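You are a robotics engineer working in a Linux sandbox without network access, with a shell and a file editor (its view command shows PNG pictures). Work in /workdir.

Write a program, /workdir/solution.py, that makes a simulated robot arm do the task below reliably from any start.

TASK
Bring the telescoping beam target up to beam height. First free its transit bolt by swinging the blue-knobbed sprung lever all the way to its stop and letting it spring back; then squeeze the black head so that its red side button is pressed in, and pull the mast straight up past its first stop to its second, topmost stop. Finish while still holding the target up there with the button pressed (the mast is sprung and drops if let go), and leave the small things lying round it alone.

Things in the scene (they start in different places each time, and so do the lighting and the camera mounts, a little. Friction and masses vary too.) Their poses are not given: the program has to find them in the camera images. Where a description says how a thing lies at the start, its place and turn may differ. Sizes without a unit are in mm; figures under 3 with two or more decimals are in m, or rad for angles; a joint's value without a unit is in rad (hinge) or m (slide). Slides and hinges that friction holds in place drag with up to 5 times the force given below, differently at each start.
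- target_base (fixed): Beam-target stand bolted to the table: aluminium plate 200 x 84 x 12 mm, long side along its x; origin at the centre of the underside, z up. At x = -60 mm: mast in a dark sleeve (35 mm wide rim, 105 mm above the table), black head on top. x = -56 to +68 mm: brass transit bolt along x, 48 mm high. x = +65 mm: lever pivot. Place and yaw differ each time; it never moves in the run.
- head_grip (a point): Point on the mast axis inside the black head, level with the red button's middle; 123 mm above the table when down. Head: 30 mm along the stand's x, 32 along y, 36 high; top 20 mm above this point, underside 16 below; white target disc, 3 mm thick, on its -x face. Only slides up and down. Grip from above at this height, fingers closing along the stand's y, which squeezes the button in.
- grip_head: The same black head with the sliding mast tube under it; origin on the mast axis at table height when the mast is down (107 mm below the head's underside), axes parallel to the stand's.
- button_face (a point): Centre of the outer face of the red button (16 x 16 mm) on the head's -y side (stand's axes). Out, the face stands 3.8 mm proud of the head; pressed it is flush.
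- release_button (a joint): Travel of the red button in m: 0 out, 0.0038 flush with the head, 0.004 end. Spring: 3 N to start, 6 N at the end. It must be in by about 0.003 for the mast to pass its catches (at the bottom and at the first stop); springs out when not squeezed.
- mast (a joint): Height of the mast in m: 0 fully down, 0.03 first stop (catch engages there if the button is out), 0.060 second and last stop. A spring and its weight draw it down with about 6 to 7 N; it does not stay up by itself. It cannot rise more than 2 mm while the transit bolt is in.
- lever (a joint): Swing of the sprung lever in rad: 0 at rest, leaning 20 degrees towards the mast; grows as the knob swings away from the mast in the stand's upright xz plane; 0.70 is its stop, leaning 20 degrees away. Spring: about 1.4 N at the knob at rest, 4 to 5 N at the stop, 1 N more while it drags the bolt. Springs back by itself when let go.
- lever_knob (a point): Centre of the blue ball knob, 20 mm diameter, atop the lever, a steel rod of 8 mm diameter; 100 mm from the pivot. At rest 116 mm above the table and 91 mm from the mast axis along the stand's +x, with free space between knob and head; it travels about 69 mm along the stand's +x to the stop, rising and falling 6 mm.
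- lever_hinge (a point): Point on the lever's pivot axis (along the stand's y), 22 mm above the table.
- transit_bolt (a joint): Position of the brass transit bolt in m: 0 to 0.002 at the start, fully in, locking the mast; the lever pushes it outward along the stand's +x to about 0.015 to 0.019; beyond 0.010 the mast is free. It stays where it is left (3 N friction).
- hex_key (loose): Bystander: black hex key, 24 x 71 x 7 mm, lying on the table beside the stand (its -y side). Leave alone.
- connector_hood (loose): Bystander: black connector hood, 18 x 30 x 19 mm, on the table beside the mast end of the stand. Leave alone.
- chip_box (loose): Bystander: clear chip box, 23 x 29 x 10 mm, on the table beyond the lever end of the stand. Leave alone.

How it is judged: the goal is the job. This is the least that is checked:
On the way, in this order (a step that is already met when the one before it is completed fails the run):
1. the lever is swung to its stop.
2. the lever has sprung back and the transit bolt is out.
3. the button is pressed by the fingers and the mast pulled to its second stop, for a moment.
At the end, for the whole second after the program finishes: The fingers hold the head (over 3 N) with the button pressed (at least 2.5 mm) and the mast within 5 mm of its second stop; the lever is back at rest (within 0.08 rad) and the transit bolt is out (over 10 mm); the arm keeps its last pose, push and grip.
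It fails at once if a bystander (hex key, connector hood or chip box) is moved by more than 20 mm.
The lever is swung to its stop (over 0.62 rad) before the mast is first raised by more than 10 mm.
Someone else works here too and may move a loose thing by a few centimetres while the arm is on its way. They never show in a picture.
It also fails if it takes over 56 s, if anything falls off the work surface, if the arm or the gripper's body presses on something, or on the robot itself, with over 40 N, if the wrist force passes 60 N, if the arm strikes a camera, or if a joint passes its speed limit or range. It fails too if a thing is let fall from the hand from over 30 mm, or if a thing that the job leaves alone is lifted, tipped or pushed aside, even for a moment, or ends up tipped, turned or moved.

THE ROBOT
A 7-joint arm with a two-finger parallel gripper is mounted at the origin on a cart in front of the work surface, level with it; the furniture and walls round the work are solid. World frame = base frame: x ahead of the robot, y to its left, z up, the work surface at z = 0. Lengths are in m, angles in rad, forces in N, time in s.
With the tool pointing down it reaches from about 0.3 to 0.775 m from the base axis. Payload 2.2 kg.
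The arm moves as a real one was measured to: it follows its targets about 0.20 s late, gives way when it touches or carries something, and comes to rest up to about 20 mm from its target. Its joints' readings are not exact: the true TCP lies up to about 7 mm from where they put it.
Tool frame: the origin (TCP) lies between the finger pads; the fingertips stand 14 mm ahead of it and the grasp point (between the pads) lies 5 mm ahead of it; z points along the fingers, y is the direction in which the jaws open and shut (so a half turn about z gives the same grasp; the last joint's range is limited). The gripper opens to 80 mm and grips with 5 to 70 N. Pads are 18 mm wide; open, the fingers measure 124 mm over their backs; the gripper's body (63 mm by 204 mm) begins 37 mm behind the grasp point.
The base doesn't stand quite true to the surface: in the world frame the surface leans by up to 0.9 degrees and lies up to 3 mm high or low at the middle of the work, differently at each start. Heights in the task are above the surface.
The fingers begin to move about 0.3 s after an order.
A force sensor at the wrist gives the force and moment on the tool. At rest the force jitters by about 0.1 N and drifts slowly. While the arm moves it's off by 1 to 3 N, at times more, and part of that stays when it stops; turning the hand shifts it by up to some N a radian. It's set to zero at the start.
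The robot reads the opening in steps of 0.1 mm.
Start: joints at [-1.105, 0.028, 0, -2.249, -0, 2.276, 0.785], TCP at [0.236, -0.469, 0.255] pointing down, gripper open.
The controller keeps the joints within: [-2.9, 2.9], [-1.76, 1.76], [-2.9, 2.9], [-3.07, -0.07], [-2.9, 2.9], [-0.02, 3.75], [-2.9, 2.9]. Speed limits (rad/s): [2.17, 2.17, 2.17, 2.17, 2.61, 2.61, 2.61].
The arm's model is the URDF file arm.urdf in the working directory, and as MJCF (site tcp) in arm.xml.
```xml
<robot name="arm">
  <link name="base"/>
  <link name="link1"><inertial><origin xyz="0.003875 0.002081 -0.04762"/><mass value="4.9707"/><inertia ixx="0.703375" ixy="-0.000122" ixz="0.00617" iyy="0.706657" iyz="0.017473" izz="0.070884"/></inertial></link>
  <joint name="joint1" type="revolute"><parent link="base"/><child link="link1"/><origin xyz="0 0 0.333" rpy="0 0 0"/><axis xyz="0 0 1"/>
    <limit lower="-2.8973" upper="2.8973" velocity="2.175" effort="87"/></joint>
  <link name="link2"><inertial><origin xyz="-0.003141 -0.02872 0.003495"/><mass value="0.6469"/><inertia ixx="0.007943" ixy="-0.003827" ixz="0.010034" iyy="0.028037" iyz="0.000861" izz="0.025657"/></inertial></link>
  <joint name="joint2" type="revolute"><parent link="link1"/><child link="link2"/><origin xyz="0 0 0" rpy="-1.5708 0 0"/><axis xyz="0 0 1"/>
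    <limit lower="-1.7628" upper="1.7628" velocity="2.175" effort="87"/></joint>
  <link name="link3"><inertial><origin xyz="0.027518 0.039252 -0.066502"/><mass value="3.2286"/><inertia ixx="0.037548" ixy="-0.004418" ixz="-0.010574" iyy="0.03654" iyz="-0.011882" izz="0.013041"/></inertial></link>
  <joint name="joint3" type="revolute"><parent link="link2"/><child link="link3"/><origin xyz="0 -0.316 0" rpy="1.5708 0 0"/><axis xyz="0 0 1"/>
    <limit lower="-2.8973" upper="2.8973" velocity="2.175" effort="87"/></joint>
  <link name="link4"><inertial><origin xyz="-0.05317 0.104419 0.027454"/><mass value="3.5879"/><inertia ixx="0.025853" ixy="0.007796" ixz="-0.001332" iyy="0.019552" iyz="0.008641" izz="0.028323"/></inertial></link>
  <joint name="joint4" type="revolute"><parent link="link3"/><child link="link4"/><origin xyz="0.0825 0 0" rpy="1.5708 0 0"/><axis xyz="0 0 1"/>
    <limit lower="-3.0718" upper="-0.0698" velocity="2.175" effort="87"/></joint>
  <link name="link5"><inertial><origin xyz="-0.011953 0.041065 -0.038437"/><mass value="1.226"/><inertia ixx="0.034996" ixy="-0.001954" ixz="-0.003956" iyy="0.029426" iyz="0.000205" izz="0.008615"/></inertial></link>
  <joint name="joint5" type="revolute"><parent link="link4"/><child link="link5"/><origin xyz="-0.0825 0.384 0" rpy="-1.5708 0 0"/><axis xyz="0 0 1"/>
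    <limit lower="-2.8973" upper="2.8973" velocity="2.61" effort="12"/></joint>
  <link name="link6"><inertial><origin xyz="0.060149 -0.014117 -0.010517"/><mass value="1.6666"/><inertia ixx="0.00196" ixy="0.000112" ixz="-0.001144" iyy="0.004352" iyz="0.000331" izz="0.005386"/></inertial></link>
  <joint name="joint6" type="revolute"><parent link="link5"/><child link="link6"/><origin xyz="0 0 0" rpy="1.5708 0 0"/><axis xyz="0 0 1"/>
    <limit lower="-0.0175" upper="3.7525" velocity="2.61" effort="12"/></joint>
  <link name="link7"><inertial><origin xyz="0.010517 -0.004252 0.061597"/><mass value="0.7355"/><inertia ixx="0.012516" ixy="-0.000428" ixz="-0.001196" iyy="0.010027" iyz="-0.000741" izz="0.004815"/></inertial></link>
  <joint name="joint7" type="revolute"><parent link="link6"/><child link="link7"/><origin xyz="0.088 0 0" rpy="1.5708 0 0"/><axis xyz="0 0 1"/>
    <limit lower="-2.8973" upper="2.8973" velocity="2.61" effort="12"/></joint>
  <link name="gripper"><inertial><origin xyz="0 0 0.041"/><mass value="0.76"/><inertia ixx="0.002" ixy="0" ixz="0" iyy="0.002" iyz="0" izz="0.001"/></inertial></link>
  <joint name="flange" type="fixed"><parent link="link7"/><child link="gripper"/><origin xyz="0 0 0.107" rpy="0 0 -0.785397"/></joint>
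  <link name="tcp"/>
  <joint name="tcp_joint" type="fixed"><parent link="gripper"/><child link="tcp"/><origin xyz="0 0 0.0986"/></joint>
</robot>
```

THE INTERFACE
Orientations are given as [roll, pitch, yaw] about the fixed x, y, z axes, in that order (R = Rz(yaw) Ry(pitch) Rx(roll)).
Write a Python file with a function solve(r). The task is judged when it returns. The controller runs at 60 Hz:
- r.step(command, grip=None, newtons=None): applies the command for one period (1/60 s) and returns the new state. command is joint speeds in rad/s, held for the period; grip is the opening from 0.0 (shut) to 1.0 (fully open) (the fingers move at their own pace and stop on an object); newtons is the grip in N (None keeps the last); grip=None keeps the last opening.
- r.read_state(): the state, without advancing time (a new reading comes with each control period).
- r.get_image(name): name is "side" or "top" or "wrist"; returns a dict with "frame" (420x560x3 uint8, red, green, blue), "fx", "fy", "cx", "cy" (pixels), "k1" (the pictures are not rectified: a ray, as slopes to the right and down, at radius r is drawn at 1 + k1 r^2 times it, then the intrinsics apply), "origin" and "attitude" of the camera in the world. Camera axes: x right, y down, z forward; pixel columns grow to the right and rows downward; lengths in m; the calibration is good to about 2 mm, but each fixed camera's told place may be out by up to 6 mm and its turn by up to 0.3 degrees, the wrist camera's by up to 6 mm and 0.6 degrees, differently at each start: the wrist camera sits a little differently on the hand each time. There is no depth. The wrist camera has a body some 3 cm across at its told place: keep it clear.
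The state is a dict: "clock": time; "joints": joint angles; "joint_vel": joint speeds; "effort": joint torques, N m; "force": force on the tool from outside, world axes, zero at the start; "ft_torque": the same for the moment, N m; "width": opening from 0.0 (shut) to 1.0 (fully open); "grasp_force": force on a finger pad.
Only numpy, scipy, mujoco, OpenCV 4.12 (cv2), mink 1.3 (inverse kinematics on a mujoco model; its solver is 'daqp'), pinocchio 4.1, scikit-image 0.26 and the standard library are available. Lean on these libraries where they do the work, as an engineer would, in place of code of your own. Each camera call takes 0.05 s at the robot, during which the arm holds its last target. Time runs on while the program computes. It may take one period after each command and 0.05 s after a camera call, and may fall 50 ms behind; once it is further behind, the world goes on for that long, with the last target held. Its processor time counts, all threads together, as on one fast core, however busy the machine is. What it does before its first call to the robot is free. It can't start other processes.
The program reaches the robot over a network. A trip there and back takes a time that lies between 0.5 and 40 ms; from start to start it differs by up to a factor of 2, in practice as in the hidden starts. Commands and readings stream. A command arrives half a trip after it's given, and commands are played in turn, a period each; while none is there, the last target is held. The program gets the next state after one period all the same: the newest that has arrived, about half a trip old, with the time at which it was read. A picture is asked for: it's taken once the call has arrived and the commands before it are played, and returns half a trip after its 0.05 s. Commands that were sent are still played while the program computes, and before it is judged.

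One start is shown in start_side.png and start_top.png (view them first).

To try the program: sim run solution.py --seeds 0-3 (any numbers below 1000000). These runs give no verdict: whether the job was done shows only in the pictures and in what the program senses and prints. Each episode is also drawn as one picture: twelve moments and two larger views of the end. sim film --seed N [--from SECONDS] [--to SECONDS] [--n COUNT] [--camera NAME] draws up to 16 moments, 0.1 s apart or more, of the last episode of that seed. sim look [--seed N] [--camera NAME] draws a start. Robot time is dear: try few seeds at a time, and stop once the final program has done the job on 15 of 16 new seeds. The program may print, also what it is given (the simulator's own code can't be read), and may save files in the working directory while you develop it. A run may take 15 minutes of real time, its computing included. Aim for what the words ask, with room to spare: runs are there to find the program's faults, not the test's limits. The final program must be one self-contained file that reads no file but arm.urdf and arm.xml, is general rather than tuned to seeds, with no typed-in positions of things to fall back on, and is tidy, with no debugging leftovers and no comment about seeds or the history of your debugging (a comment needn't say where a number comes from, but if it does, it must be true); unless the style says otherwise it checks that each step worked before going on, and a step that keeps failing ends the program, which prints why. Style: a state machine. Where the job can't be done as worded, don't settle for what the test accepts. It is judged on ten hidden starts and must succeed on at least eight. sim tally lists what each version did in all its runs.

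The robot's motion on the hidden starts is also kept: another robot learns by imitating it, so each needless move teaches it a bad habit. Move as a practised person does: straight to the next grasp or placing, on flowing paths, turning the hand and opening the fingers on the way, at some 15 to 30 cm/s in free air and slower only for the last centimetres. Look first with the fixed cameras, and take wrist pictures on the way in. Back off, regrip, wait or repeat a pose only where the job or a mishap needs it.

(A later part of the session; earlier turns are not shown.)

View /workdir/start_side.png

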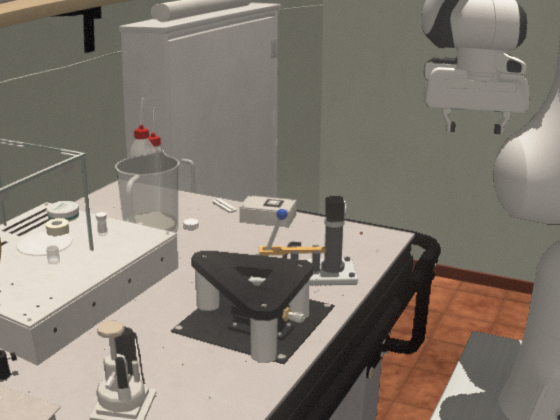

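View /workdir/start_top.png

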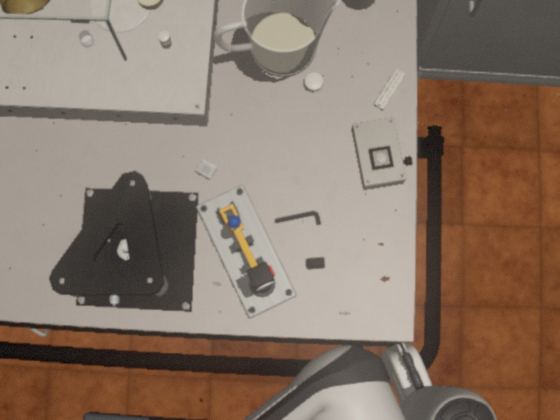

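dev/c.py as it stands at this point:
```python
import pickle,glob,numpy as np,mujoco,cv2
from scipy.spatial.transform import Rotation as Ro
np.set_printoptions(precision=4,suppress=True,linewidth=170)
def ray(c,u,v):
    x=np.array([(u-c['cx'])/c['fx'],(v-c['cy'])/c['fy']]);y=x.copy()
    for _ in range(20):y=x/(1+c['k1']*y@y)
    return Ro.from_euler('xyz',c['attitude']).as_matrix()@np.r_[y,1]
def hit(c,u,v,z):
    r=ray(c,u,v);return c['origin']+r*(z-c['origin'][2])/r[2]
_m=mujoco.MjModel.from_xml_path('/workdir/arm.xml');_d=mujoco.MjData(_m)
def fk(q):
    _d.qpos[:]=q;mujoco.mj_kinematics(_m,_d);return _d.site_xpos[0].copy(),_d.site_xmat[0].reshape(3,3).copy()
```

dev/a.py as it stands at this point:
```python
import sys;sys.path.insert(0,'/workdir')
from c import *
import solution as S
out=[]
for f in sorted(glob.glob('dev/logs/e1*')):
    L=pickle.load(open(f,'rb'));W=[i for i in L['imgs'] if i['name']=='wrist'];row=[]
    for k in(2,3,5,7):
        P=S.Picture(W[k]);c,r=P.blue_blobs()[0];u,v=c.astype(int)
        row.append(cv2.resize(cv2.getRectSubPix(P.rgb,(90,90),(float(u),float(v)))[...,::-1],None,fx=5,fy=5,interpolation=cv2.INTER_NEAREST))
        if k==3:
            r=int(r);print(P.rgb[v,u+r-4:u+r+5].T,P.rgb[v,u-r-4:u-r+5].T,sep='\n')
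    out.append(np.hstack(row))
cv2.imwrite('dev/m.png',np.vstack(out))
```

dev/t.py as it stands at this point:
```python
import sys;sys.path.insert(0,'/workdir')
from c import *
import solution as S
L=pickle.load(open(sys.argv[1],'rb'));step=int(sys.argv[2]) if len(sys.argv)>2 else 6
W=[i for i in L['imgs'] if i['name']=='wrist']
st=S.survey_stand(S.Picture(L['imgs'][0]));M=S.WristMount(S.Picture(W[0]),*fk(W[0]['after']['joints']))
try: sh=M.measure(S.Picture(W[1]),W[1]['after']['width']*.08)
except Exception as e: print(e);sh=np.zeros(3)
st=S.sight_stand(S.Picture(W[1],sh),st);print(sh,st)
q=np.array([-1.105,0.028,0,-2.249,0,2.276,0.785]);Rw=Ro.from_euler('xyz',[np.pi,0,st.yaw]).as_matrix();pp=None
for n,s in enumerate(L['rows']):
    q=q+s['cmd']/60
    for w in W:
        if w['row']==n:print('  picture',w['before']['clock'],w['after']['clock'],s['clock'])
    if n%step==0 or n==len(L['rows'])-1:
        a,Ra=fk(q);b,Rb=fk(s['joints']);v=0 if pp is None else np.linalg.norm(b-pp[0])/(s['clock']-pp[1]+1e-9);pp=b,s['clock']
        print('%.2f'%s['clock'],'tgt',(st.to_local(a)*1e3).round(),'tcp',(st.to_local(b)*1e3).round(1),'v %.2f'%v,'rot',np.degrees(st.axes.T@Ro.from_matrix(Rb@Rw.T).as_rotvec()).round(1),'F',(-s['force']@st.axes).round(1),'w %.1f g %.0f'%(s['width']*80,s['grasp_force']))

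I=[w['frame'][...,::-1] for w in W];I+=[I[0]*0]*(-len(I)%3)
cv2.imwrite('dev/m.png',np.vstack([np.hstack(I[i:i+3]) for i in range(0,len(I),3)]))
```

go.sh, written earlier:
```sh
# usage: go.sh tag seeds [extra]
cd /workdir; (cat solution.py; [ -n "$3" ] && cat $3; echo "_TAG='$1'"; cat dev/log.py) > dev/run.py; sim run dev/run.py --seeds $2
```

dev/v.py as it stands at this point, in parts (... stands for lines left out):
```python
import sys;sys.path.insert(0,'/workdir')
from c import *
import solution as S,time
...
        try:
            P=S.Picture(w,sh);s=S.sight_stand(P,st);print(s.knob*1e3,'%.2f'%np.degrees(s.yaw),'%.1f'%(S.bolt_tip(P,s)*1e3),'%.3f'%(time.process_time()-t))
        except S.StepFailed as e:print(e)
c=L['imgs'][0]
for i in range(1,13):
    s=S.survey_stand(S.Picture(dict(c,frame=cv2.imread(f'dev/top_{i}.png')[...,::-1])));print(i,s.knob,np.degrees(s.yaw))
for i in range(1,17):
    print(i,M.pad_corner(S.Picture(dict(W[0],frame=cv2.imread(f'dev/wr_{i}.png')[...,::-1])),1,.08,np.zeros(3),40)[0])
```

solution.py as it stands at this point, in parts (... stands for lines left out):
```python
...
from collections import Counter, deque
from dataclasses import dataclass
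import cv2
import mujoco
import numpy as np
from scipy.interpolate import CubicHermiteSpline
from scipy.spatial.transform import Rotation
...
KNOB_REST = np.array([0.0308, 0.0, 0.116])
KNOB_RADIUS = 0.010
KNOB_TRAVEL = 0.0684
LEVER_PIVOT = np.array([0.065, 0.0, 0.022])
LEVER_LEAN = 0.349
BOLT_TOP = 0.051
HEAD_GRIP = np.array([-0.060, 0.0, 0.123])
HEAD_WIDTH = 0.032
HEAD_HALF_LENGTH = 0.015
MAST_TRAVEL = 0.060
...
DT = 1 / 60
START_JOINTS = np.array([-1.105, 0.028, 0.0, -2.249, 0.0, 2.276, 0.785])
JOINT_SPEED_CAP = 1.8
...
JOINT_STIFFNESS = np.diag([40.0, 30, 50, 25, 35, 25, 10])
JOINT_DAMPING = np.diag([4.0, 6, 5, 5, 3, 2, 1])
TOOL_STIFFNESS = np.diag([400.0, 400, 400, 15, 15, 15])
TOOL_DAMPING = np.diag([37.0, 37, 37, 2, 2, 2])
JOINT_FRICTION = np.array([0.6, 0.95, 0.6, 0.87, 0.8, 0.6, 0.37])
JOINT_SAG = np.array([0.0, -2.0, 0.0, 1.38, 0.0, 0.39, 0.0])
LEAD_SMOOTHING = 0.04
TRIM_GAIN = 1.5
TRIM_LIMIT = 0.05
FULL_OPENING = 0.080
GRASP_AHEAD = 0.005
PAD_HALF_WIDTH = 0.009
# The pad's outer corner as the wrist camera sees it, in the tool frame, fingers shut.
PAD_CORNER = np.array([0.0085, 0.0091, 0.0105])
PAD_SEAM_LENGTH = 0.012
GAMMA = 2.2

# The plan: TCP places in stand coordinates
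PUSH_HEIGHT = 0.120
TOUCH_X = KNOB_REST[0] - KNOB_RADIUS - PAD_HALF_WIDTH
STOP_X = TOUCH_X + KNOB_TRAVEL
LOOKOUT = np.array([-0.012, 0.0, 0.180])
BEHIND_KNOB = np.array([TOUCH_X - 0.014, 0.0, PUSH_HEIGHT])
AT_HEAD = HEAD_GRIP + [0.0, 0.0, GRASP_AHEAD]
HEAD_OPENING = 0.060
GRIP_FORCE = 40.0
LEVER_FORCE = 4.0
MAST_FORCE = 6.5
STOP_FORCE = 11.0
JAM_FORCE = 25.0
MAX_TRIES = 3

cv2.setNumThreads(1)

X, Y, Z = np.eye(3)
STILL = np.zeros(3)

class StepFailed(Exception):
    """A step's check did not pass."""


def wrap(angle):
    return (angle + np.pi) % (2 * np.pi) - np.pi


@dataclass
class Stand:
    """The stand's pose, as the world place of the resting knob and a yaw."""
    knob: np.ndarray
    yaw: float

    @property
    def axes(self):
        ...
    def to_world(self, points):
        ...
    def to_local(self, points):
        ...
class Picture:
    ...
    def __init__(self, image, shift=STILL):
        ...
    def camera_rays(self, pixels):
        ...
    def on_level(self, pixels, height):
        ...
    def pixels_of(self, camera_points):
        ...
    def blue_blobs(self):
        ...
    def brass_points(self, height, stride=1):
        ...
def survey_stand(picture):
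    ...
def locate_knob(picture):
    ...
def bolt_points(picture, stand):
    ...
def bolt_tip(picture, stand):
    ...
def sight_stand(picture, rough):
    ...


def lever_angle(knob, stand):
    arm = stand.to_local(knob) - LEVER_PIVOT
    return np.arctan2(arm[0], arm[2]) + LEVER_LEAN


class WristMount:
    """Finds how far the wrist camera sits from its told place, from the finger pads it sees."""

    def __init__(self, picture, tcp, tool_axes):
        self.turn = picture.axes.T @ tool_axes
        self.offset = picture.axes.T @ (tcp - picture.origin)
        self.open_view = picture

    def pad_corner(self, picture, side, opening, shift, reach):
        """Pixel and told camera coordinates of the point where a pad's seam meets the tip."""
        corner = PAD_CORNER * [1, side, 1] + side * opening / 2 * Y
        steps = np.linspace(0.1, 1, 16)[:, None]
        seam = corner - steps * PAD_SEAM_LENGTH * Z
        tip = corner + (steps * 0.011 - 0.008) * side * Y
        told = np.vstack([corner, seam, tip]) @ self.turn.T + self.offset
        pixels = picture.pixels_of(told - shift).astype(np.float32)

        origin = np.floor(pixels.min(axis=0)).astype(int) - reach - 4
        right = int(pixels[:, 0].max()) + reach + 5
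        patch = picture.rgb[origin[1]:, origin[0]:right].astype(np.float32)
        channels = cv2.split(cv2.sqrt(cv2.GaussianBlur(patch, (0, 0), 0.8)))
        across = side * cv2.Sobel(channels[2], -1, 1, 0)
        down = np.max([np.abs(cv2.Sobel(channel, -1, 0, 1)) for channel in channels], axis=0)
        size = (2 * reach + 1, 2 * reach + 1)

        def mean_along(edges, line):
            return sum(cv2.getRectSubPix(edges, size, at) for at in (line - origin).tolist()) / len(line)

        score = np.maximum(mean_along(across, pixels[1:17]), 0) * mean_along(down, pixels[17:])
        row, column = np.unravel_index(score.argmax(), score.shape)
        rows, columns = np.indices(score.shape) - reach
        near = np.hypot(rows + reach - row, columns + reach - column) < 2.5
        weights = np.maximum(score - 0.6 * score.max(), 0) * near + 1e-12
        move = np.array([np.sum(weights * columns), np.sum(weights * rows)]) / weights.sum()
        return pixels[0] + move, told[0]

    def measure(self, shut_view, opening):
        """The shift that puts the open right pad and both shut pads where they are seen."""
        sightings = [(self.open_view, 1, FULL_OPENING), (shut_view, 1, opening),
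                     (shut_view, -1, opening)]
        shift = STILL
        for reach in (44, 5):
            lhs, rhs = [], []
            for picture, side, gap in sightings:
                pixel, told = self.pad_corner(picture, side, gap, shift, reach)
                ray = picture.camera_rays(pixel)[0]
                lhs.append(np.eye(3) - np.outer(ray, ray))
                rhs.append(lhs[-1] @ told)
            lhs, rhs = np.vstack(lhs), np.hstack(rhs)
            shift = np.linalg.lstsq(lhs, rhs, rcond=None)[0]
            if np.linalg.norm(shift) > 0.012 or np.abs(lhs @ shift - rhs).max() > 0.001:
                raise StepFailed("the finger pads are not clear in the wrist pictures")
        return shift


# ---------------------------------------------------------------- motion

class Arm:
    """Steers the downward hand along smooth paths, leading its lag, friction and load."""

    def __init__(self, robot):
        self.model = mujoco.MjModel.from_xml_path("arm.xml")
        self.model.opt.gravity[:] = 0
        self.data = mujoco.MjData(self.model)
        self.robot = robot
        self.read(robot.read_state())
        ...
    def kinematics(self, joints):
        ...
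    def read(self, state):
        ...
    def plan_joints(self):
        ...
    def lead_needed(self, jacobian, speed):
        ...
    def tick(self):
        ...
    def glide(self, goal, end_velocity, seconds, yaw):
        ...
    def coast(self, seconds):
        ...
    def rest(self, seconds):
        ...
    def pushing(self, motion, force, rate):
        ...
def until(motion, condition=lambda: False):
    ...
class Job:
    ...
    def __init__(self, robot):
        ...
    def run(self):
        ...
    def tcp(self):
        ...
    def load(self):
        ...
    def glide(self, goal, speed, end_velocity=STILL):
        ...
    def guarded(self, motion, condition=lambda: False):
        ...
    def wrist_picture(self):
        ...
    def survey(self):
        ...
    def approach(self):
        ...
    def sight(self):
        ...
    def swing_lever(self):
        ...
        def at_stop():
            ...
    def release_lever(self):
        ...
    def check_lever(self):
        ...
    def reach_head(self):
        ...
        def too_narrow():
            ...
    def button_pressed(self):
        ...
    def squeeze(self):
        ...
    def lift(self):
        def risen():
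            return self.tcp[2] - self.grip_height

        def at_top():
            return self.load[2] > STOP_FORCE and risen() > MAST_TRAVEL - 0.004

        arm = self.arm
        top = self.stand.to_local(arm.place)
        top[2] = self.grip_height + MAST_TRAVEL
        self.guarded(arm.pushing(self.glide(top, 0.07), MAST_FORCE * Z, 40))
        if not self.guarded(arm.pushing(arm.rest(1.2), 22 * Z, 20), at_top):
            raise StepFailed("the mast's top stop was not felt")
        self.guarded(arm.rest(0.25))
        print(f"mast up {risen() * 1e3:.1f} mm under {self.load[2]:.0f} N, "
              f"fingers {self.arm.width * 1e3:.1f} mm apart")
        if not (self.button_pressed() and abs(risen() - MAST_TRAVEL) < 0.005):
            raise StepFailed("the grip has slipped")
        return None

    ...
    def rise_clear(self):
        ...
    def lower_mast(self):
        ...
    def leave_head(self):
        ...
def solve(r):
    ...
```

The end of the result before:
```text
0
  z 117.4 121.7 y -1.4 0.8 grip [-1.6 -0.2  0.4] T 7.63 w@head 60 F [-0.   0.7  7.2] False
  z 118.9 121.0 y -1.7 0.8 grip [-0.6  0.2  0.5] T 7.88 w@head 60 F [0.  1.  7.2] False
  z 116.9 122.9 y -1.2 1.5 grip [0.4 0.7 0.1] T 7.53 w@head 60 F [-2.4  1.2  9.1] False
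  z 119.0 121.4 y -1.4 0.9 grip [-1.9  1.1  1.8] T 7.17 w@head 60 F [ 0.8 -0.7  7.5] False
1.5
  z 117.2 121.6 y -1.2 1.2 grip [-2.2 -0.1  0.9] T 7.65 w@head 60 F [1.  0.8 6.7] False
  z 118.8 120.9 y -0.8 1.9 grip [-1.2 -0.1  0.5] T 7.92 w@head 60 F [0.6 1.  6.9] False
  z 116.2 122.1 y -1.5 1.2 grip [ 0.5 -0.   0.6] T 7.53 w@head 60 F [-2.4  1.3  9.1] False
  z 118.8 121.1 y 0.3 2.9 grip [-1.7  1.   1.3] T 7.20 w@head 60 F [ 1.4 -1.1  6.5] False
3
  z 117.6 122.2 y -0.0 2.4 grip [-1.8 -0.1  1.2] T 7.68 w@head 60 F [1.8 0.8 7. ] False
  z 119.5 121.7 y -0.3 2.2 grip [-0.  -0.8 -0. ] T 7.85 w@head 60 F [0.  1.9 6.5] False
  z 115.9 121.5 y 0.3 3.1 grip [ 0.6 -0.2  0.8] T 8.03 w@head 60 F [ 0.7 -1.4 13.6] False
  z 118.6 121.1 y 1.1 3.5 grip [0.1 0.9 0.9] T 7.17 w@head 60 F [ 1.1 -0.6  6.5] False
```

```bash
cd /workdir; python3 - <<'E'
s=open('solution.py').read()
a=s.index("class WristMount");b=s.index("# ---------------------------------------------------------------- motion")
s=s[:a]+'''class WristMount:
    """Finds how far the wrist camera sits from its told place, from the finger pads it sees.

    The open right pad's corner gives a ray; how far along it the pad lies follows from
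    where the seams between dark pad and light finger are once the fingers have shut.
    """

    def __init__(self, open_view, tcp, tool_axes):
        self.turn = open_view.axes.T @ tool_axes
        self.offset = open_view.axes.T @ (tcp - open_view.origin)
        self.corner = self.told(PAD_CORNER + FULL_OPENING / 2 * Y)
        self.ray = self.corner / np.linalg.norm(self.corner)
        for reach in (44, 5):
            self.ray = open_view.camera_rays(self.find_corner(open_view, reach))[0]

    def told(self, tool_points):
        """Camera coordinates of points on the hand, were the camera at its told place."""
        return tool_points @ self.turn.T + self.offset

    def shift(self, further=0.0):
        return self.corner - np.multiply.outer(np.linalg.norm(self.corner) + further, self.ray)

    def seam(self, side, opening):
        corner = (PAD_CORNER + opening / 2 * Y) * [1, side, 1]
        return self.told(corner - np.outer(np.linspace(0.001, 0.012, 16), Z))

    def find_corner(self, picture, reach):
        """The pixel where the seam meets the fingertip's edge."""
        tones = np.sqrt(cv2.GaussianBlur(picture.rgb.astype(np.float32), (0, 0), 0.8))
        across = cv2.Sobel(tones[..., 2], -1, 1, 0)
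        down = -cv2.Sobel(tones[..., 0], -1, 0, 1)
        tip = self.corner + np.outer(np.linspace(-0.008, 0.0, 16), self.turn[:, 1])
        size = (2 * reach + 1, 2 * reach + 1)

        def sum_along(edges, line):
            pixels = picture.pixels_of(line - self.shift()).tolist()
            return np.maximum(sum(cv2.getRectSubPix(edges, size, at) for at in pixels), 0)

        score = sum_along(across, self.seam(1, FULL_OPENING)) * sum_along(down, tip)
        row, column = np.unravel_index(score.argmax(), score.shape)
        move = np.array([peak(score[row]), peak(score[:, column])]) - reach
        return picture.pixels_of([self.corner - self.shift()])[0] + move

    def measure(self, shut_view, opening):
        """The camera's true place less its told place, in its own axes."""
        further = np.arange(-0.010, 0.010, 0.0002)
        across = cv2.Sobel(shut_view.rgb[..., 2], cv2.CV_32F, 1, 0, scale=0.25)
        contrasts = []
        for side in (1, -1):
            points = self.seam(side, opening) - self.shift(further)[:, None]
            grid = shut_view.pixels_of(points.reshape(-1, 3)).reshape(len(further), -1, 2)
            edges = cv2.remap(across, grid.astype(np.float32), None, cv2.INTER_LINEAR)
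            contrasts.append(side * edges.mean(axis=1))
        score = sum(contrasts)
        if min(contrast[score.argmax()] for contrast in contrasts) < 6:
            raise StepFailed("the finger pads are not clear in the wrist picture")
        return self.shift(np.interp(peak(score), np.arange(len(further)), further))


'''+s[b:]
s=s.replace('''@dataclass
class Stand''','''def peak(values):
    """The index of the highest value, between samples."""
    best = int(np.clip(values.argmax(), 1, len(values) - 2))
    left, middle, right = values[best - 1:best + 2]
    return best + np.clip((right - left) / (2 * (2 * middle - left - right) + 1e-9), -1, 1)


@dataclass
class Stand''')
s=s.replace("PAD_SEAM_LENGTH = 0.012\n","")
s=s.replace("STOP_FORCE = 11.0\n","STOP_FORCE = 11.0\nHOLD_FORCE = 13.0\n")
s=s.replace("self.guarded(arm.rest(0.25))","self.guarded(arm.pushing(arm.rest(0.35), HOLD_FORCE * Z, 30))")
s=s.replace("top[2] = self.grip_height + MAST_TRAVEL","top[2] = self.grip_height + MAST_TRAVEL - 0.001")
open('solution.py','w').write(s)
E
python3 dev/v.py | egrep -v '^\[' | head -8
cat > dev/a.py <<'E'
import sys;sys.path.insert(0,'/workdir')
from c import *
import solution as S,time
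L=pickle.load(open(glob.glob('dev/logs/r1*')[0],'rb'));W=[i for i in L['imgs'] if i['name']=='wrist']
t=time.process_time();M=S.WristMount(S.Picture(W[0]),*fk(W[0]['after']['joints']));print(time.process_time()-t)
for k in(1,2,3,4):print(M.measure(S.Picture(W[k]),.0004)*1e3)
A=[S.WristMount(S.Picture(dict(W[0],frame=cv2.imread(f'dev/wr_{i}.png')[...,::-1])),*fk(W[0]['after']['joints'])).shift()*1e3 for i in range(1,17)]
print(np.array(A),np.mean(A,0))
E
python3 dev/a.py; bash dev/go.sh r2 2-3; for f in dev/logs/r2_*; do python3 dev/t.py $f; done
```

```text
Stand(knob=array([ 0.561 , -0.2894,  0.116 ]), yaw=-0.2483045756816864)
shift [-1.7184 -5.3142 -1.8914] 0.003906615000000002
shift [-1.7186 -5.3144 -1.8921] 0.004146538999999949
the knob is not in the wrist picture
Stand(knob=array([ 0.5622, -0.1872,  0.116 ]), yaw=0.8046432733535767)
shift [ 2.8406 -3.4439 -0.0032] 0.0033953960000001615
shift [ 2.8409 -3.4435 -0.002 ] 0.0032989500000000227
the knob is not in the wrist picture
0.030704449999999994
[-1.7165 -5.3156 -1.8985]
[-1.7158 -5.3148 -1.8964]
[-1.7515 -5.3523 -2.0044]
[-1.717  -5.3161 -1.9001]
[[ 2.8896 -3.3762  0.1907]
 [-0.5847 -4.1284  1.5315]
 [-1.8349 -1.6519  1.123 ]
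 [-0.0902  2.4323 -0.6803]
 [-2.2331  3.5223 -0.274 ]
 [-3.6292 -2.7337  2.1077]
 [ 0.4177 -1.6322  0.3755]
 [ 1.0986 -3.0455  0.6229]
 [-3.2921 -1.6808  1.6399]
 [ 3.5395 -2.3404 -0.3396]
 [-0.8547 -3.4732  1.3961]
 [-1.836  -1.2321  0.9891]
 [-3.9502 -2.278   2.0721]
 [-2.0808 -3.3242  1.7607]
 [ 2.9413 -2.293  -0.1816]
 [-0.0811 -5.0061  1.6742]] [-0.5988 -2.0151  0.8755]
seed 2: ran (9.99 s)
  peaks (forces smoothed over 0.04 s; joint_speed as a share of its limit): {'wrist_N': 13.61, 'joint_speed': 0.3}
  printed:
    lever at 0.69 rad under 11 N, bolt moved 18 mm
    lever back at -0.01 rad
    mast up 60.5 mm under 13 N, fingers 31.6 mm apart
    done: holding the target at its top stop
    /workdir/dev/logs/r2_26192998.pkl
seed 3: ran (9.58 s)
  peaks (forces smoothed over 0.04 s; joint_speed as a share of its limit): {'wrist_N': 15.27, 'joint_speed': 0.43}
  printed:
    lever at 0.71 rad under 12 N, bolt moved 20 mm
    lever back at 0.01 rad
    mast up 60.5 mm under 11 N, fingers 31.7 mm apart
    done: holding the target at its top stop
    /workdir/dev/logs/r2_26002916.pkl
seed 2 drawn, picture: /workdir/pics/film_7_2.png
seed 3 drawn, picture: /workdir/pics/film_7_3.png
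2 run
[-0.0015 -0.0013  0.0022] Stand(knob=array([ 0.5174, -0.2717,  0.1157]), yaw=0.42815685272216797)
  picture 0.0583 0.125 0.1417
0.14 tgt [-306.  -59.  256.] tcp [-307.3  -61.4  250.4] v 0.00 rot [  0.4   0.4 -87.8] F [0.2 0.  0. ] w 80.0 g 0
0.24 tgt [-292.  -54.  257.] tcp [-307.3  -61.4  250.4] v 0.00 rot [  0.4   0.4 -87.8] F [ 0.5 -0.2 -0.2] w 80.0 g 0
0.34 tgt [-276.  -50.  256.] tcp [-304.   -60.8  249.7] v 0.03 rot [  0.3   0.3 -86.7] F [2.1 0.2 0.6] w 80.0 g 0
0.44 tgt [-256.  -46.  254.] tcp [-293.   -58.6  248.5] v 0.11 rot [  0.2   0.2 -82.9] F [0.8 0.3 0.7] w 80.0 g 0
0.54 tgt [-233.  -41.  251.] tcp [-275.5  -54.6  247.1] v 0.18 rot [  0.1   0.  -76.9] F [ 0.9 -0.6 -0.6] w 73.9 g 0
0.64 tgt [-207.  -38.  245.] tcp [-253.6  -49.5  245.5] v 0.23 rot [  0.1  -0.  -69.3] F [-0.4 -0.3 -1.1] w 64.4 g 0
0.74 tgt [-179.  -34.  239.] tcp [-229.   -43.7  243.2] v 0.25 rot [  0.1  -0.  -60.7] F [ 0.3 -0.2 -0.8] w 54.5 g 0
0.84 tgt [-149.  -33.  235.] tcp [-202.7  -36.9  240.7] v 0.27 rot [  0.1   0.  -51.3] F [-0.4 -2.3  1.5] w 44.6 g 0
0.94 tgt [-121.  -29.  230.] tcp [-175.5  -30.   237.4] v 0.28 rot [  0.1   0.1 -41.5] F [ 0.9 -0.   0.3] w 34.7 g 0
1.04 tgt [-93. -25. 224.] tcp [-147.9  -23.3  232.9] v 0.29 rot [  0.2   0.3 -31.9] F [ 0.1 -1.4  1.5] w 24.7 g 0
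1.14 tgt [-68. -21. 217.] tcp [-120.4  -17.5  227.8] v 0.29 rot [  0.2   0.3 -22.9] F [ 0.1 -0.4  1.1] w 14.8 g 0
1.24 tgt [-46. -17. 209.] tcp [-94.1 -12.5 222.1] v 0.27 rot [  0.2   0.3 -14.8] F [-0.4 -0.5 -1.3] w 4.9 g 0
1.34 tgt [-27. -14. 202.] tcp [-69.9  -8.1 215.5] v 0.25 rot [ 0.2  0.2 -8.1] F [-0.3  0.2 -1.2] w 0.6 g 0
1.44 tgt [-14. -12. 193.] tcp [-48.6  -4.5 208.2] v 0.23 rot [ 0.3  0.1 -3.1] F [-1.1  0.1 -0.5] w 0.4 g 0
1.54 tgt [ -6. -10. 184.] tcp [-31.2  -1.9 200.2] v 0.19 rot [ 0.3  0.  -0.1] F [0.7 1.1 1. ] w 0.4 g 0
1.64 tgt [ -6. -10. 174.] tcp [-18.6  -0.3 191.4] v 0.15 rot [ 0.3 -0.   0.7] F [ 0.2 -0.5 -0.1] w 0.4 g 0
  picture 1.675 1.75 1.7667
1.82 tgt [ -8.  -7. 160.] tcp [ -9.3   0.2 174.4] v 0.11 rot [ 0.3 -0.1 -0.7] F [-0.2 -0.1  0.8] w 0.4 g 0
1.92 tgt [ -9.  -5. 146.] tcp [ -9.7  -0.7 166.3] v 0.08 rot [ 0.3 -0.1 -1.1] F [0.5 0.4 0.6] w 0.4 g 0
2.02 tgt [ -8.  -5. 134.] tcp [-10.4  -2.2 157.6] v 0.09 rot [ 0.1 -0.1 -1.1] F [ 0.4 -0.6 -0.7] w 0.4 g 0
2.12 tgt [ -5.  -7. 125.] tcp [-10.8  -2.3 146.3] v 0.11 rot [-0.  -0.1 -0.9] F [ 1.4 -0.  -0.4] w 0.4 g 0
2.22 tgt [ -1.  -8. 120.] tcp [-10.2  -1.7 134.3] v 0.12 rot [-0.  -0.  -0.5] F [0.5 0.1 0.1] w 0.4 g 0
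2.32 tgt [  6.  -7. 121.] tcp [ -8.8  -0.4 123.6] v 0.11 rot [ 0.   0.1 -0.2] F [0.4 0.4 1.1] w 0.4 g 0
2.42 tgt [ 15.  -6. 123.] tcp [ -5.5   0.7 117. ] v 0.07 rot [ 0.1  0.1 -0. ] F [1.2 0.3 0.2] w 0.4 g 0
2.52 tgt [ 27.  -6. 122.] tcp [  1.1   0.6 116.2] v 0.07 rot [-0.1 -0.  -0. ] F [ 1.5 -0.2  0.3] w 0.4 g 0
2.62 tgt [ 40.  -6. 121.] tcp [ 10.2   0.  118.1] v 0.09 rot [-0.2 -0.1 -0. ] F [ 1.  -0.2  0.9] w 0.4 g 0
2.72 tgt [ 53.  -6. 122.] tcp [ 19.2  -0.4 120.7] v 0.09 rot [-0.2  0.2 -0. ] F [ 5.9 -2.1 -2.4] w 0.4 g 3
2.82 tgt [ 66.  -6. 122.] tcp [ 26.3  -0.7 123.4] v 0.08 rot [-0.1  0.6 -0.1] F [ 7.8 -2.7 -5.5] w 0.4 g 4
2.92 tgt [ 77.  -6. 122.] tcp [ 35.9  -0.9 126.2] v 0.10 rot [-0.2  0.7 -0.1] F [ 8.  -2.3 -5.3] w 0.4 g 4
3.02 tgt [ 86.  -6. 122.] tcp [ 47.8  -1.3 128.3] v 0.12 rot [-0.4  0.6 -0.1] F [ 7.5 -0.5 -5.1] w 0.4 g 3
3.12 tgt [ 91.  -6. 123.] tcp [ 59.3  -1.6 129.1] v 0.12 rot [-0.6  0.5 -0.1] F [ 7.9 -1.  -5.4] w 0.4 g 4
3.22 tgt [ 94.  -5. 123.] tcp [ 68.2  -2.  128.8] v 0.09 rot [-0.6  0.5 -0.1] F [ 7.9  0.  -6. ] w 0.4 g 4
3.32 tgt [ 92.  -5. 124.] tcp [ 74.   -2.3 128.1] v 0.06 rot [-0.5  0.5 -0.2] F [ 7.5 -0.5 -5.9] w 0.4 g 4
3.42 tgt [ 90.  -2. 126.] tcp [ 76.4  -2.5 127.7] v 0.02 rot [-0.5  0.5 -0.2] F [ 7.6 -1.8 -6.3] w 0.4 g 4
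3.52 tgt [ 94.  -0. 127.] tcp [ 76.4  -2.4 127.7] v 0.00 rot [-0.5  0.5 -0.2] F [ 7.4 -1.4 -4.9] w 0.4 g 4
3.62 tgt [ 99.   1. 128.] tcp [ 76.6  -2.3 127.7] v 0.00 rot [-0.5  0.5 -0.2] F [ 7.5 -0.2 -4. ] w 0.4 g 3
3.72 tgt [103.   2. 128.] tcp [ 77.   -2.2 127.8] v 0.00 rot [-0.5  0.5 -0.1] F [ 8.2  1.6 -2.2] w 0.4 g 4
3.82 tgt [108.   3. 129.] tcp [ 77.8  -2.1 127.7] v 0.01 rot [-0.6  0.3 -0.1] F [ 8.   2.6 -1.6] w 0.5 g 4
3.92 tgt [112.   4. 130.] tcp [ 79.5  -2.  127.4] v 0.02 rot [-0.7  0.2  0. ] F [ 8.7  3.  -0.9] w 0.5 g 4
4.02 tgt [116.   5. 131.] tcp [ 81.8  -2.1 126.9] v 0.02 rot [-0.8 -0.   0.1] F [ 9.4  4.3 -0.1] w 0.5 g 4
  picture 4.0833 4.15 4.1667
4.18 tgt [116.   6. 132.] tcp [ 83.7  -2.2 126.5] v 0.01 rot [-0.8 -0.1  0.2] F [15.5  2.9 -2.2] w 0.5 g 7
4.28 tgt [ 97.   5. 133.] tcp [ 83.7  -2.2 126.5] v 0.00 rot [-0.8 -0.1  0.2] F [15.5  2.6 -2.5] w 0.5 g 7
4.38 tgt [ 76.   4. 132.] tcp [ 83.   -2.5 126.4] v 0.01 rot [-0.9 -0.2  0.2] F [10.1 -0.3 -4.5] w 0.4 g 5
4.48 tgt [ 54.   3. 131.] tcp [ 80.9  -2.4 126.4] v 0.02 rot [-1.2 -0.5  0.2] F [ 3.  -0.3 -3.7] w 0.4 g 2
4.58 tgt [ 33.   2. 129.] tcp [ 72.6  -2.  125.6] v 0.08 rot [-1.2 -0.6  0.2] F [ 2.1 -0.7 -3.7] w 0.4 g 2
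4.68 tgt [ 18.   2. 129.] tcp [ 55.9  -2.3 123.4] v 0.17 rot [-0.8 -0.3  0. ] F [ 2.6 -1.3 -2.7] w 0.4 g 1
4.78 tgt [  6.   2. 129.] tcp [ 36.3  -2.2 120.4] v 0.20 rot [-0.3  0.1 -0.2] F [ 2.9 -0.7  1.6] w 0.4 g 1
4.88 tgt [ -5.   2. 129.] tcp [ 19.7  -2.  116.8] v 0.17 rot [-0.1  0.1 -0.3] F [ 1.8 -1.2  2. ] w 0.4 g 1
4.98 tgt [-13.   2. 129.] tcp [  7.3  -2.5 115.1] v 0.12 rot [-0.2 -0.  -0.3] F [ 1.1 -0.3  1.1] w 6.6 g 0
  picture 5.0333 5.1 5.1167
5.15 tgt [-22.   2. 130.] tcp [ -6.5  -2.2 116.8] v 0.08 rot [-0.3 -0.2 -0.2] F [ 0.7 -0.   0.3] w 22.6 g 0
5.25 tgt [-31.   2. 131.] tcp [-12.   -1.6 118.1] v 0.06 rot [-0.4 -0.2 -0.2] F [0.4 0.4 0.1] w 32.5 g 0
5.35 tgt [-39.   3. 133.] tcp [-17.5  -0.8 119.4] v 0.06 rot [-0.4 -0.2 -0.1] F [-0.5 -0.1  0.2] w 42.5 g 0
5.45 tgt [-47.   3. 134.] tcp [-25.   -0.3 120.8] v 0.08 rot [-0.3 -0.2 -0.1] F [-0.2  0.1 -0.1] w 52.4 g 0
5.55 tgt [-53.   3. 136.] tcp [-33.7  -0.3 122.4] v 0.09 rot [-0.3 -0.2 -0.1] F [-0.   0.4  0.9] w 59.0 g 0
5.65 tgt [-58.   3. 137.] tcp [-42.   -0.5 124. ] v 0.09 rot [-0.2 -0.1 -0.1] F [ 0.2 -0.1 -0.2] w 59.9 g 0
5.75 tgt [-62.   3. 138.] tcp [-49.2  -0.4 125.7] v 0.07 rot [-0.1 -0.1 -0.1] F [ 0.2 -0.2 -0.2] w 60.0 g 0
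5.85 tgt [-63.   3. 138.] tcp [-54.5  -0.3 127.1] v 0.06 rot [-0.1 -0.  -0. ] F [ 0.9 -0.2  0.4] w 60.0 g 0
5.95 tgt [-61.   2. 137.] tcp [-58.   -0.  128.2] v 0.04 rot [-0.1  0.   0. ] F [ 0.5 -0.1  0.2] w 60.0 g 0
6.05 tgt [-59.  -1. 135.] tcp [-59.2   0.2 128.8] v 0.01 rot [-0.1  0.   0.1] F [ 0.9 -0.4  0. ] w 60.0 g 0
6.15 tgt [-59.  -1. 135.] tcp [-59.2   0.2 128.8] v 0.00 rot [-0.1  0.   0.1] F [ 0.2 -0.7  0.4] w 60.0 g 0
6.25 tgt [-59.  -1. 135.] tcp [-59.2   0.2 128.8] v 0.00 rot [-0.1  0.   0.1] F [ 0.5 -0.4  0.1] w 60.0 g 0
6.35 tgt [-59.  -1. 135.] tcp [-59.2   0.2 128.7] v 0.00 rot [-0.1  0.   0.1] F [ 0.4 -0.4  0.4] w 57.9 g 0
6.45 tgt [-59.  -1. 135.] tcp [-59.2   0.2 128.7] v 0.00 rot [-0.1  0.   0.1] F [ 0.5 -0.3  0.2] w 49.3 g 0
6.55 tgt [-59.  -1. 135.] tcp [-59.2   0.2 128.8] v 0.00 rot [-0.1  0.   0.1] F [ 0.2 -0.3  0.2] w 39.4 g 0
6.65 tgt [-59.  -1. 136.] tcp [-59.    2.4 128.8] v 0.02 rot [0.1 0.2 0.2] F [3.6 3.7 5.4] w 31.7 g 40
6.75 tgt [-60.   1. 154.] tcp [-59.1   2.2 128.7] v 0.00 rot [0.1 0.2 0.2] F [ 0.5 -0.7  1.6] w 31.7 g 40
6.85 tgt [-60.   0. 170.] tcp [-59.    2.  129.3] v 0.01 rot [0.1 0.2 0.1] F [ 1.  -2.2  6.5] w 31.7 g 40
6.95 tgt [-59.  -0. 181.] tcp [-59.1   2.  133.2] v 0.04 rot [0.1 0.1 0.1] F [ 1.5 -2.7  7.5] w 31.7 g 40
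7.05 tgt [-59.  -1. 192.] tcp [-59.3   2.1 142.5] v 0.09 rot [0.1 0.1 0.1] F [ 1.2 -2.2  6.9] w 31.7 g 40
7.15 tgt [-59.  -1. 201.] tcp [-59.5   2.1 154.6] v 0.12 rot [0.  0.2 0.1] F [ 0.5 -1.6  8. ] w 31.7 g 40
7.25 tgt [-59.  -1. 208.] tcp [-59.8   2.2 166.8] v 0.12 rot [0.  0.2 0.1] F [ 1.2 -1.5  6.9] w 31.7 g 40
7.35 tgt [-58.  -2. 211.] tcp [-60.1   2.3 177.2] v 0.10 rot [0.  0.2 0.1] F [ 1.7 -1.7  6.7] w 31.7 g 40
7.45 tgt [-59.  -2. 209.] tcp [-60.2   2.3 184.7] v 0.08 rot [0.  0.2 0.1] F [ 1.4 -1.7  6.5] w 31.7 g 40
7.55 tgt [-58.  -3. 207.] tcp [-60.4   2.3 188.5] v 0.04 rot [-0.   0.2  0.1] F [ 0.5 -1.1  6.8] w 31.7 g 40
7.65 tgt [-57.  -3. 210.] tcp [-60.3   2.3 188.7] v 0.00 rot [-0.   0.2  0.1] F [ 0.7 -0.3  6.8] w 31.7 g 40
7.75 tgt [-57.  -4. 213.] tcp [-60.3   2.3 188.7] v 0.00 rot [-0.   0.2  0.1] F [ 0.3 -0.2  7.2] w 31.7 g 40
7.85 tgt [-57.  -4. 217.] tcp [-60.3   2.3 188.8] v 0.00 rot [-0.   0.2  0.1] F [ 1.1 -1.4  7.2] w 31.7 g 40
7.95 tgt [-56.  -5. 220.] tcp [-60.3   2.2 189.2] v 0.00 rot [-0.1  0.2  0.1] F [ 1.8 -2.4 11. ] w 31.7 g 40
8.05 tgt [-57.  -4. 218.] tcp [-60.3   2.2 189.2] v 0.00 rot [-0.1  0.2  0.1] F [ 1.7 -2.1 10.6] w 31.7 g 40
8.15 tgt [-57.  -4. 217.] tcp [-60.3   2.2 189.2] v 0.00 rot [-0.1  0.2  0.1] F [ 1.6 -2.1 10.8] w 31.7 g 40
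8.25 tgt [-57.  -4. 217.] tcp [-60.3   2.2 189.2] v 0.00 rot [-0.1  0.2  0.1] F [ 1.6 -2.2 10.9] w 31.7 g 40
8.27 tgt [-57.  -4. 217.] tcp [-60.3   2.2 189.2] v 0.00 rot [-0.1  0.2  0.1] F [ 1.6 -2.  10.8] w 31.7 g 40
[-0.0017 -0.0053 -0.0019] Stand(knob=array([ 0.5573, -0.2942,  0.1168]), yaw=-0.18489331007003784)
  picture 0.0583 0.1333 0.15
0.15 tgt [-254. -228.  255.] tcp [-253.8 -230.   249.3] v 0.00 rot [  0.3   0.5 -52.7] F [ 0.1 -0.  -0. ] w 80.0 g 0
0.25 tgt [-246. -217.  256.] tcp [-253.8 -229.9  249.2] v 0.00 rot [  0.3   0.5 -52.7] F [ 0.1  0.4 -0.3] w 80.0 g 0
0.35 tgt [-236. -206.  256.] tcp [-251.7 -228.   248.7] v 0.03 rot [  0.2   0.4 -52.3] F [1.1 1.4 0.2] w 80.0 g 0
0.45 tgt [-223. -192.  255.] tcp [-244.7 -220.9  247.8] v 0.10 rot [  0.1   0.2 -50.5] F [0.2 1.1 0.8] w 80.0 g 0
0.55 tgt [-207. -177.  252.] tcp [-233.4 -209.   246.9] v 0.16 rot [  0.1   0.1 -47.7] F [ 0.2 -0.2 -0.5] w 73.9 g 0
0.65 tgt [-187. -161.  248.] tcp [-219. -194.  246.] v 0.21 rot [  0.1   0.  -44.2] F [ 1.3 -0.5 -0.2] w 64.4 g 0
0.75 tgt [-165. -144.  244.] tcp [-202.6 -176.7  244.7] v 0.24 rot [  0.1   0.  -40.1] F [-0.4  0.7  0.5] w 54.5 g 0
0.85 tgt [-142. -126.  241.] tcp [-185.  -157.6  243.4] v 0.26 rot [  0.2   0.1 -35.7] F [-0.3  0.3 -0.3] w 44.6 g 0
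0.95 tgt [-120. -106.  237.] tcp [-166.7 -137.2  241.1] v 0.28 rot [  0.2   0.2 -30.9] F [ 0.3 -0.1 -0.4] w 34.7 g 0
1.05 tgt [-98. -86. 232.] tcp [-146.9 -116.8  238.2] v 0.29 rot [  0.1   0.3 -26.1] F [-0.2  0.4 -0.3] w 24.7 g 0
1.15 tgt [-77. -67. 227.] tcp [-126.4  -96.4  234.6] v 0.29 rot [  0.1   0.3 -21.3] F [ 0.1  0.6 -1.6] w 14.8 g 0
1.25 tgt [-57. -49. 221.] tcp [-105.9  -76.5  230.3] v 0.29 rot [  0.1   0.3 -16.8] F [-0.1  0.3  0.7] w 4.9 g 0
1.35 tgt [-39. -33. 214.] tcp [-86.  -57.6 225.3] v 0.28 rot [  0.1   0.3 -12.7] F [0.9 0.1 1.3] w 0.6 g 0
1.45 tgt [-23. -18. 208.] tcp [-67.3 -40.  219.7] v 0.26 rot [ 0.1  0.3 -9.2] F [-0.3 -0.8  1.2] w 0.4 g 0
1.55 tgt [-10.  -6. 200.] tcp [-50.1 -24.3 213.4] v 0.24 rot [ 0.1  0.2 -6.3] F [-0.6 -1.1  0.7] w 0.4 g 0
1.65 tgt [ -1.   1. 192.] tcp [-35.  -11.  206.4] v 0.21 rot [ 0.1  0.2 -4.1] F [-0.2 -0.7 -0. ] w 0.4 g 0
1.75 tgt [  4.   5. 183.] tcp [-22.5  -0.5 198.6] v 0.18 rot [ 0.1  0.2 -3.1] F [-0.6 -0.   0.2] w 0.4 g 0
1.85 tgt [  4.   3. 173.] tcp [-13.    6.5 190. ] v 0.15 rot [ 0.1  0.1 -3.1] F [-0.7 -0.9  0.3] w 0.4 g 0
  picture 1.8833 1.95 1.9667
2.02 tgt [  1.   2. 159.] tcp [ -5.4  10.3 173.9] v 0.11 rot [ 0.2  0.1 -3.7] F [ 0.4 -1.1  0.4] w 0.4 g 0
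2.12 tgt [ -3.   0. 145.] tcp [ -5.1   8.1 165.2] v 0.09 rot [ 0.2  0.1 -3.8] F [ 0.2 -0.7  0.4] w 0.4 g 0
2.22 tgt [ -5.  -2. 133.] tcp [ -5.1   5.2 155.9] v 0.10 rot [ 0.1  0.  -3.4] F [-0.1 -0.7 -0. ] w 0.4 g 0
2.32 tgt [ -1.  -5. 124.] tcp [ -6.    3.1 144.4] v 0.12 rot [-0.  -0.1 -2.3] F [-0.2 -0.3  0.1] w 0.4 g 0
2.42 tgt [  3.  -5. 120.] tcp [ -7.    1.3 132.3] v 0.12 rot [-0.1 -0.1 -1. ] F [ 1.  -0.5  0. ] w 0.4 g 0
2.52 tgt [ 10.  -4. 122.] tcp [ -7.4   0.2 121.9] v 0.10 rot [-0.   0.  -0.1] F [ 0.4 -0.1  0.4] w 0.4 g 0
2.62 tgt [ 20.  -3. 122.] tcp [ -5.4  -0.4 116.2] v 0.06 rot [0.  0.1 0.3] F [ 0.8 -0.2  0.9] w 0.4 g 0
2.72 tgt [ 32.  -4. 120.] tcp [  1.4  -0.2 116.4] v 0.07 rot [ 0.  -0.2  0.3] F [ 0.7 -0.4  0.8] w 0.4 g 0
2.82 tgt [ 45.  -4. 120.] tcp [ 11.    0.4 118.5] v 0.10 rot [ 0.  -0.3  0.3] F [1.1 0.4 0.7] w 0.4 g 0
2.92 tgt [ 58.  -4. 120.] tcp [ 21.    0.4 120.8] v 0.10 rot [-0.1 -0.1  0.2] F [ 4.9 -0.9 -4.1] w 0.4 g 2
3.02 tgt [ 71.  -4. 121.] tcp [ 31.5  -0.  123.9] v 0.11 rot [-0.2  0.   0.2] F [ 4.2  0.  -3.8] w 0.4 g 2
3.12 tgt [ 82.  -4. 122.] tcp [ 43.2  -0.4 126.3] v 0.12 rot [-0.2 -0.1  0.1] F [ 4.1 -0.3 -4.1] w 0.4 g 2
3.22 tgt [ 89.  -3. 122.] tcp [ 55.   -0.8 127.2] v 0.12 rot [-0.3 -0.2  0.1] F [ 4.1  1.3 -3.8] w 0.4 g 2
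3.32 tgt [ 94.  -3. 123.] tcp [ 65.3  -1.2 126.9] v 0.10 rot [-0.3 -0.2  0.1] F [ 4.  1. -4.] w 0.4 g 2
3.42 tgt [ 95.  -3. 124.] tcp [ 73.4  -1.5 126. ] v 0.08 rot [-0.2 -0.2  0.1] F [ 4.5  0.5 -3.6] w 0.4 g 2
3.52 tgt [ 92.  -3. 126.] tcp [ 79.   -1.7 124.9] v 0.06 rot [-0.1 -0.1  0.1] F [ 4.1 -0.1 -3.8] w 0.4 g 3
3.62 tgt [ 90.  -1. 127.] tcp [ 81.3  -1.9 124.3] v 0.02 rot [-0.  -0.1  0.1] F [ 6.9 -0.8 -6.7] w 0.4 g 4
3.72 tgt [ 93.  -1. 128.] tcp [ 81.3  -1.9 124.3] v 0.00 rot [-0.  -0.1  0.1] F [ 7.6 -0.8 -6. ] w 0.4 g 4
3.82 tgt [ 96.  -0. 129.] tcp [ 81.3  -1.9 124.3] v 0.00 rot [-0.  -0.1  0.1] F [ 7.7 -0.8 -5.7] w 0.4 g 4
3.92 tgt [100.   0. 130.] tcp [ 81.3  -1.8 124.3] v 0.00 rot [-0.  -0.1  0.1] F [ 8.2 -0.4 -5.1] w 0.4 g 4
4.02 tgt [103.   1. 131.] tcp [ 81.4  -1.8 124.4] v 0.00 rot [-0.1 -0.1  0.1] F [ 9.   0.1 -3.7] w 0.4 g 4
4.12 tgt [106.   2. 132.] tcp [ 81.5  -1.7 124.5] v 0.00 rot [-0.1 -0.2  0.1] F [ 9.5  0.5 -2.9] w 0.4 g 5
4.22 tgt [110.   2. 133.] tcp [ 81.7  -1.7 124.6] v 0.00 rot [-0.1 -0.2  0.1] F [10.5  0.5 -1.9] w 0.4 g 5
4.32 tgt [112.   3. 134.] tcp [ 81.8  -1.6 124.6] v 0.00 rot [-0.1 -0.2  0.1] F [11.9  0.8 -1.3] w 0.5 g 6
  picture 4.35 4.4167 4.4333
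4.48 tgt [103.   2. 136.] tcp [ 81.9  -1.6 124.6] v 0.00 rot [-0.1 -0.3  0.1] F [12.6  1.1 -1. ] w 0.5 g 6
4.58 tgt [ 85.   1. 136.] tcp [ 82.   -1.6 124.5] v 0.00 rot [-0.1 -0.3  0.1] F [13.5  0.9 -2.7] w 0.5 g 7
4.68 tgt [ 65.   1. 133.] tcp [ 81.2  -1.7 124.4] v 0.01 rot [-0.1 -0.7  0.1] F [ 6.3  0.6 -2.2] w 0.4 g 3
4.78 tgt [ 43.  -0. 131.] tcp [ 78.3  -1.6 124.3] v 0.03 rot [-0.3 -1.5  0.1] F [ 2.1 -0.5 -3.2] w 0.4 g 2
4.88 tgt [ 25.  -0. 130.] tcp [ 67.9  -1.5 123.4] v 0.10 rot [-0.4 -1.3  0.1] F [ 1.4 -0.5 -3.6] w 0.4 g 2
4.98 tgt [ 11.  -0. 130.] tcp [ 51.7  -1.9 121.4] v 0.16 rot [-0.4 -0.7  0.1] F [ 2.8 -1.2 -0.5] w 0.4 g 1
5.08 tgt [ -0.  -0. 130.] tcp [ 34.9  -1.7 119.1] v 0.17 rot [-0.3 -0.2  0.1] F [ 1.6 -1.8  2.3] w 0.4 g 1
5.18 tgt [-10.  -0. 129.] tcp [ 19.6  -1.5 115.8] v 0.16 rot [-0.3 -0.   0.1] F [1.4 0.3 2.4] w 1.6 g 1
5.28 tgt [-17.  -0. 129.] tcp [  7.1  -2.7 114.2] v 0.13 rot [-0.3 -0.1  0.1] F [ 0.3 -0.2  0.3] w 9.6 g 0
  picture 5.3 5.375 5.3917
5.46 tgt [-26.   0. 131.] tcp [ -8.1  -3.8 116.4] v 0.09 rot [-0.4 -0.4  0.1] F [0.6 0.1 0.3] w 26.8 g 0
5.56 tgt [-35.   1. 133.] tcp [-13.7  -3.2 118.2] v 0.06 rot [-0.4 -0.4  0.1] F [ 0.5 -0.6 -0.3] w 36.7 g 0
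5.66 tgt [-44.   1. 134.] tcp [-20.2  -1.9 119.7] v 0.07 rot [-0.4 -0.4  0.1] F [-0.1 -0.2  0.5] w 46.6 g 0
5.76 tgt [-51.   2. 136.] tcp [-27.9  -0.9 121.2] v 0.08 rot [-0.3 -0.4  0.1] F [-0.7  0.  -0.3] w 56.5 g 0
5.86 tgt [-57.   2. 137.] tcp [-36.1  -0.4 122.8] v 0.08 rot [-0.2 -0.3  0.1] F [ 0.2  0.7 -0. ] w 59.6 g 0
5.96 tgt [-62.   2. 138.] tcp [-43.9  -0.2 124.6] v 0.08 rot [-0.2 -0.2  0.1] F [ 0.7 -0.5  0.3] w 59.9 g 0
6.06 tgt [-65.   2. 139.] tcp [-50.7  -0.  126.3] v 0.07 rot [-0.1 -0.2  0.1] F [ 0.4  0.1 -0.7] w 60.0 g 0
6.16 tgt [-65.   2. 139.] tcp [-56.1   0.2 127.8] v 0.06 rot [-0.1 -0.1  0. ] F [ 0.1 -0.5 -0. ] w 60.0 g 0
6.26 tgt [-63.   2. 138.] tcp [-59.9   0.5 128.9] v 0.04 rot [-0.1 -0.   0.1] F [-0.2  0.4 -0.1] w 60.0 g 0
6.36 tgt [-60.   1. 136.] tcp [-61.6   0.8 129.4] v 0.02 rot [-0.1  0.1  0.1] F [ 0.4 -0.2  0.2] w 60.0 g 0
6.46 tgt [-59.   1. 136.] tcp [-61.5   1.  129.5] v 0.00 rot [-0.1  0.   0.1] F [-0.3 -0.  -0.1] w 60.0 g 0
6.56 tgt [-59.   1. 136.] tcp [-61.5   1.  129.5] v 0.00 rot [-0.1  0.   0.1] F [-0.2 -0.1  0.4] w 60.0 g 0
6.66 tgt [-59.   1. 136.] tcp [-61.5   1.  129.5] v 0.00 rot [-0.1  0.   0.1] F [-0.1  0.  -0. ] w 57.9 g 0
6.76 tgt [-59.   1. 136.] tcp [-61.5   1.  129.5] v 0.00 rot [-0.1  0.   0.1] F [-0.2 -0.1  0.2] w 49.3 g 0
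6.86 tgt [-59.   1. 136.] tcp [-61.5   1.  129.5] v 0.00 rot [-0.1  0.   0.1] F [-0.1 -0.2  0.1] w 39.4 g 0
6.96 tgt [-59.   1. 137.] tcp [-61.3   3.  129.5] v 0.02 rot [-0.1  0.1  0.2] F [3.1 6.5 4.3] w 31.6 g 40
7.06 tgt [-61.   2. 155.] tcp [-61.4   2.7 129.5] v 0.00 rot [-0.   0.1  0.2] F [ 1.2 -0.7 -0.5] w 31.6 g 40
7.16 tgt [-61.   1. 171.] tcp [-61.3   2.7 129.9] v 0.00 rot [-0.   0.1  0.2] F [-0.2  0.4  6. ] w 31.6 g 40
7.26 tgt [-60.   1. 182.] tcp [-61.3   2.6 133.9] v 0.04 rot [0.  0.  0.2] F [ 0.3 -0.2  6.7] w 31.6 g 40
7.36 tgt [-60.   1. 193.] tcp [-61.3   2.5 143.5] v 0.10 rot [0.  0.1 0.2] F [ 1.1 -1.1  6.5] w 31.6 g 40
7.46 tgt [-59.   1. 202.] tcp [-61.4   2.3 155.9] v 0.12 rot [0.  0.1 0.2] F [ 0.7 -0.3  6.6] w 31.6 g 40
7.56 tgt [-59.   1. 209.] tcp [-61.5   2.2 168.1] v 0.12 rot [-0.   0.1  0.2] F [ 0.4 -0.5  6.1] w 31.6 g 40
7.66 tgt [-59.   1. 212.] tcp [-61.6   2.  178.4] v 0.10 rot [-0.   0.1  0.2] F [-0.  -0.3  6.3] w 31.6 g 40
7.76 tgt [-59.   0. 210.] tcp [-61.7   1.9 185.8] v 0.07 rot [-0.   0.1  0.2] F [ 1.3 -0.2  6.7] w 31.6 g 40
7.86 tgt [-58.   0. 208.] tcp [-61.7   1.9 189.5] v 0.04 rot [-0.1  0.1  0.1] F [ 0.5 -0.3  5.9] w 31.6 g 40
7.96 tgt [-57.   0. 211.] tcp [-61.7   1.9 189.7] v 0.00 rot [-0.1  0.1  0.1] F [-0.4  0.   6.5] w 31.6 g 40
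8.06 tgt [-56.  -0. 214.] tcp [-61.7   1.9 189.7] v 0.00 rot [-0.1  0.1  0.1] F [-0.7  0.1  6.8] w 31.6 g 40
8.16 tgt [-56.  -0. 218.] tcp [-61.7   1.9 189.9] v 0.00 rot [-0.1  0.1  0.1] F [ 0.6 -0.7  6.9] w 31.6 g 40
8.26 tgt [-55.  -0. 222.] tcp [-61.6   1.9 189.9] v 0.00 rot [-0.1  0.1  0.1] F [ 0.  -0.2  9.9] w 31.6 g 40
8.36 tgt [-55.  -0. 225.] tcp [-61.6   1.9 190. ] v 0.00 rot [-0.1  0.1  0.1] F [-0.1 -0.1 11.8] w 31.6 g 40
8.46 tgt [-55.  -0. 222.] tcp [-61.6   1.9 190. ] v 0.00 rot [-0.1  0.1  0.1] F [-0.4 -0.1 13.2] w 31.6 g 40
8.56 tgt [-55.  -0. 219.] tcp [-61.6   1.8 190. ] v 0.00 rot [-0.1  0.1  0.1] F [-0.4  0.1 13.2] w 31.6 g 40
8.66 tgt [-56.  -0. 219.] tcp [-61.6   1.8 190. ] v 0.00 rot [-0.1  0.1  0.1] F [-0.4  0.1 13.2] w 31.6 g 40
8.68 tgt [-56.  -0. 219.] tcp [-61.6   1.8 190. ] v 0.00 rot [-0.1  0.1  0.1] F [-0.5 -0.1 13.1] w 31.6 g 40
Traceback (most recent call last):
  File "/workdir/dev/v.py", line 19, in <module>
    print(i,M.pad_corner(S.Picture(dict(W[0],frame=cv2.imread(f'dev/wr_{i}.png')[...,::-1])),1,.08,np.zeros(3),40)[0])
            ^^^^^^^^^^^^
AttributeError: 'WristMount' object has no attribute 'pad_corner'. Did you mean: 'find_corner'?
```

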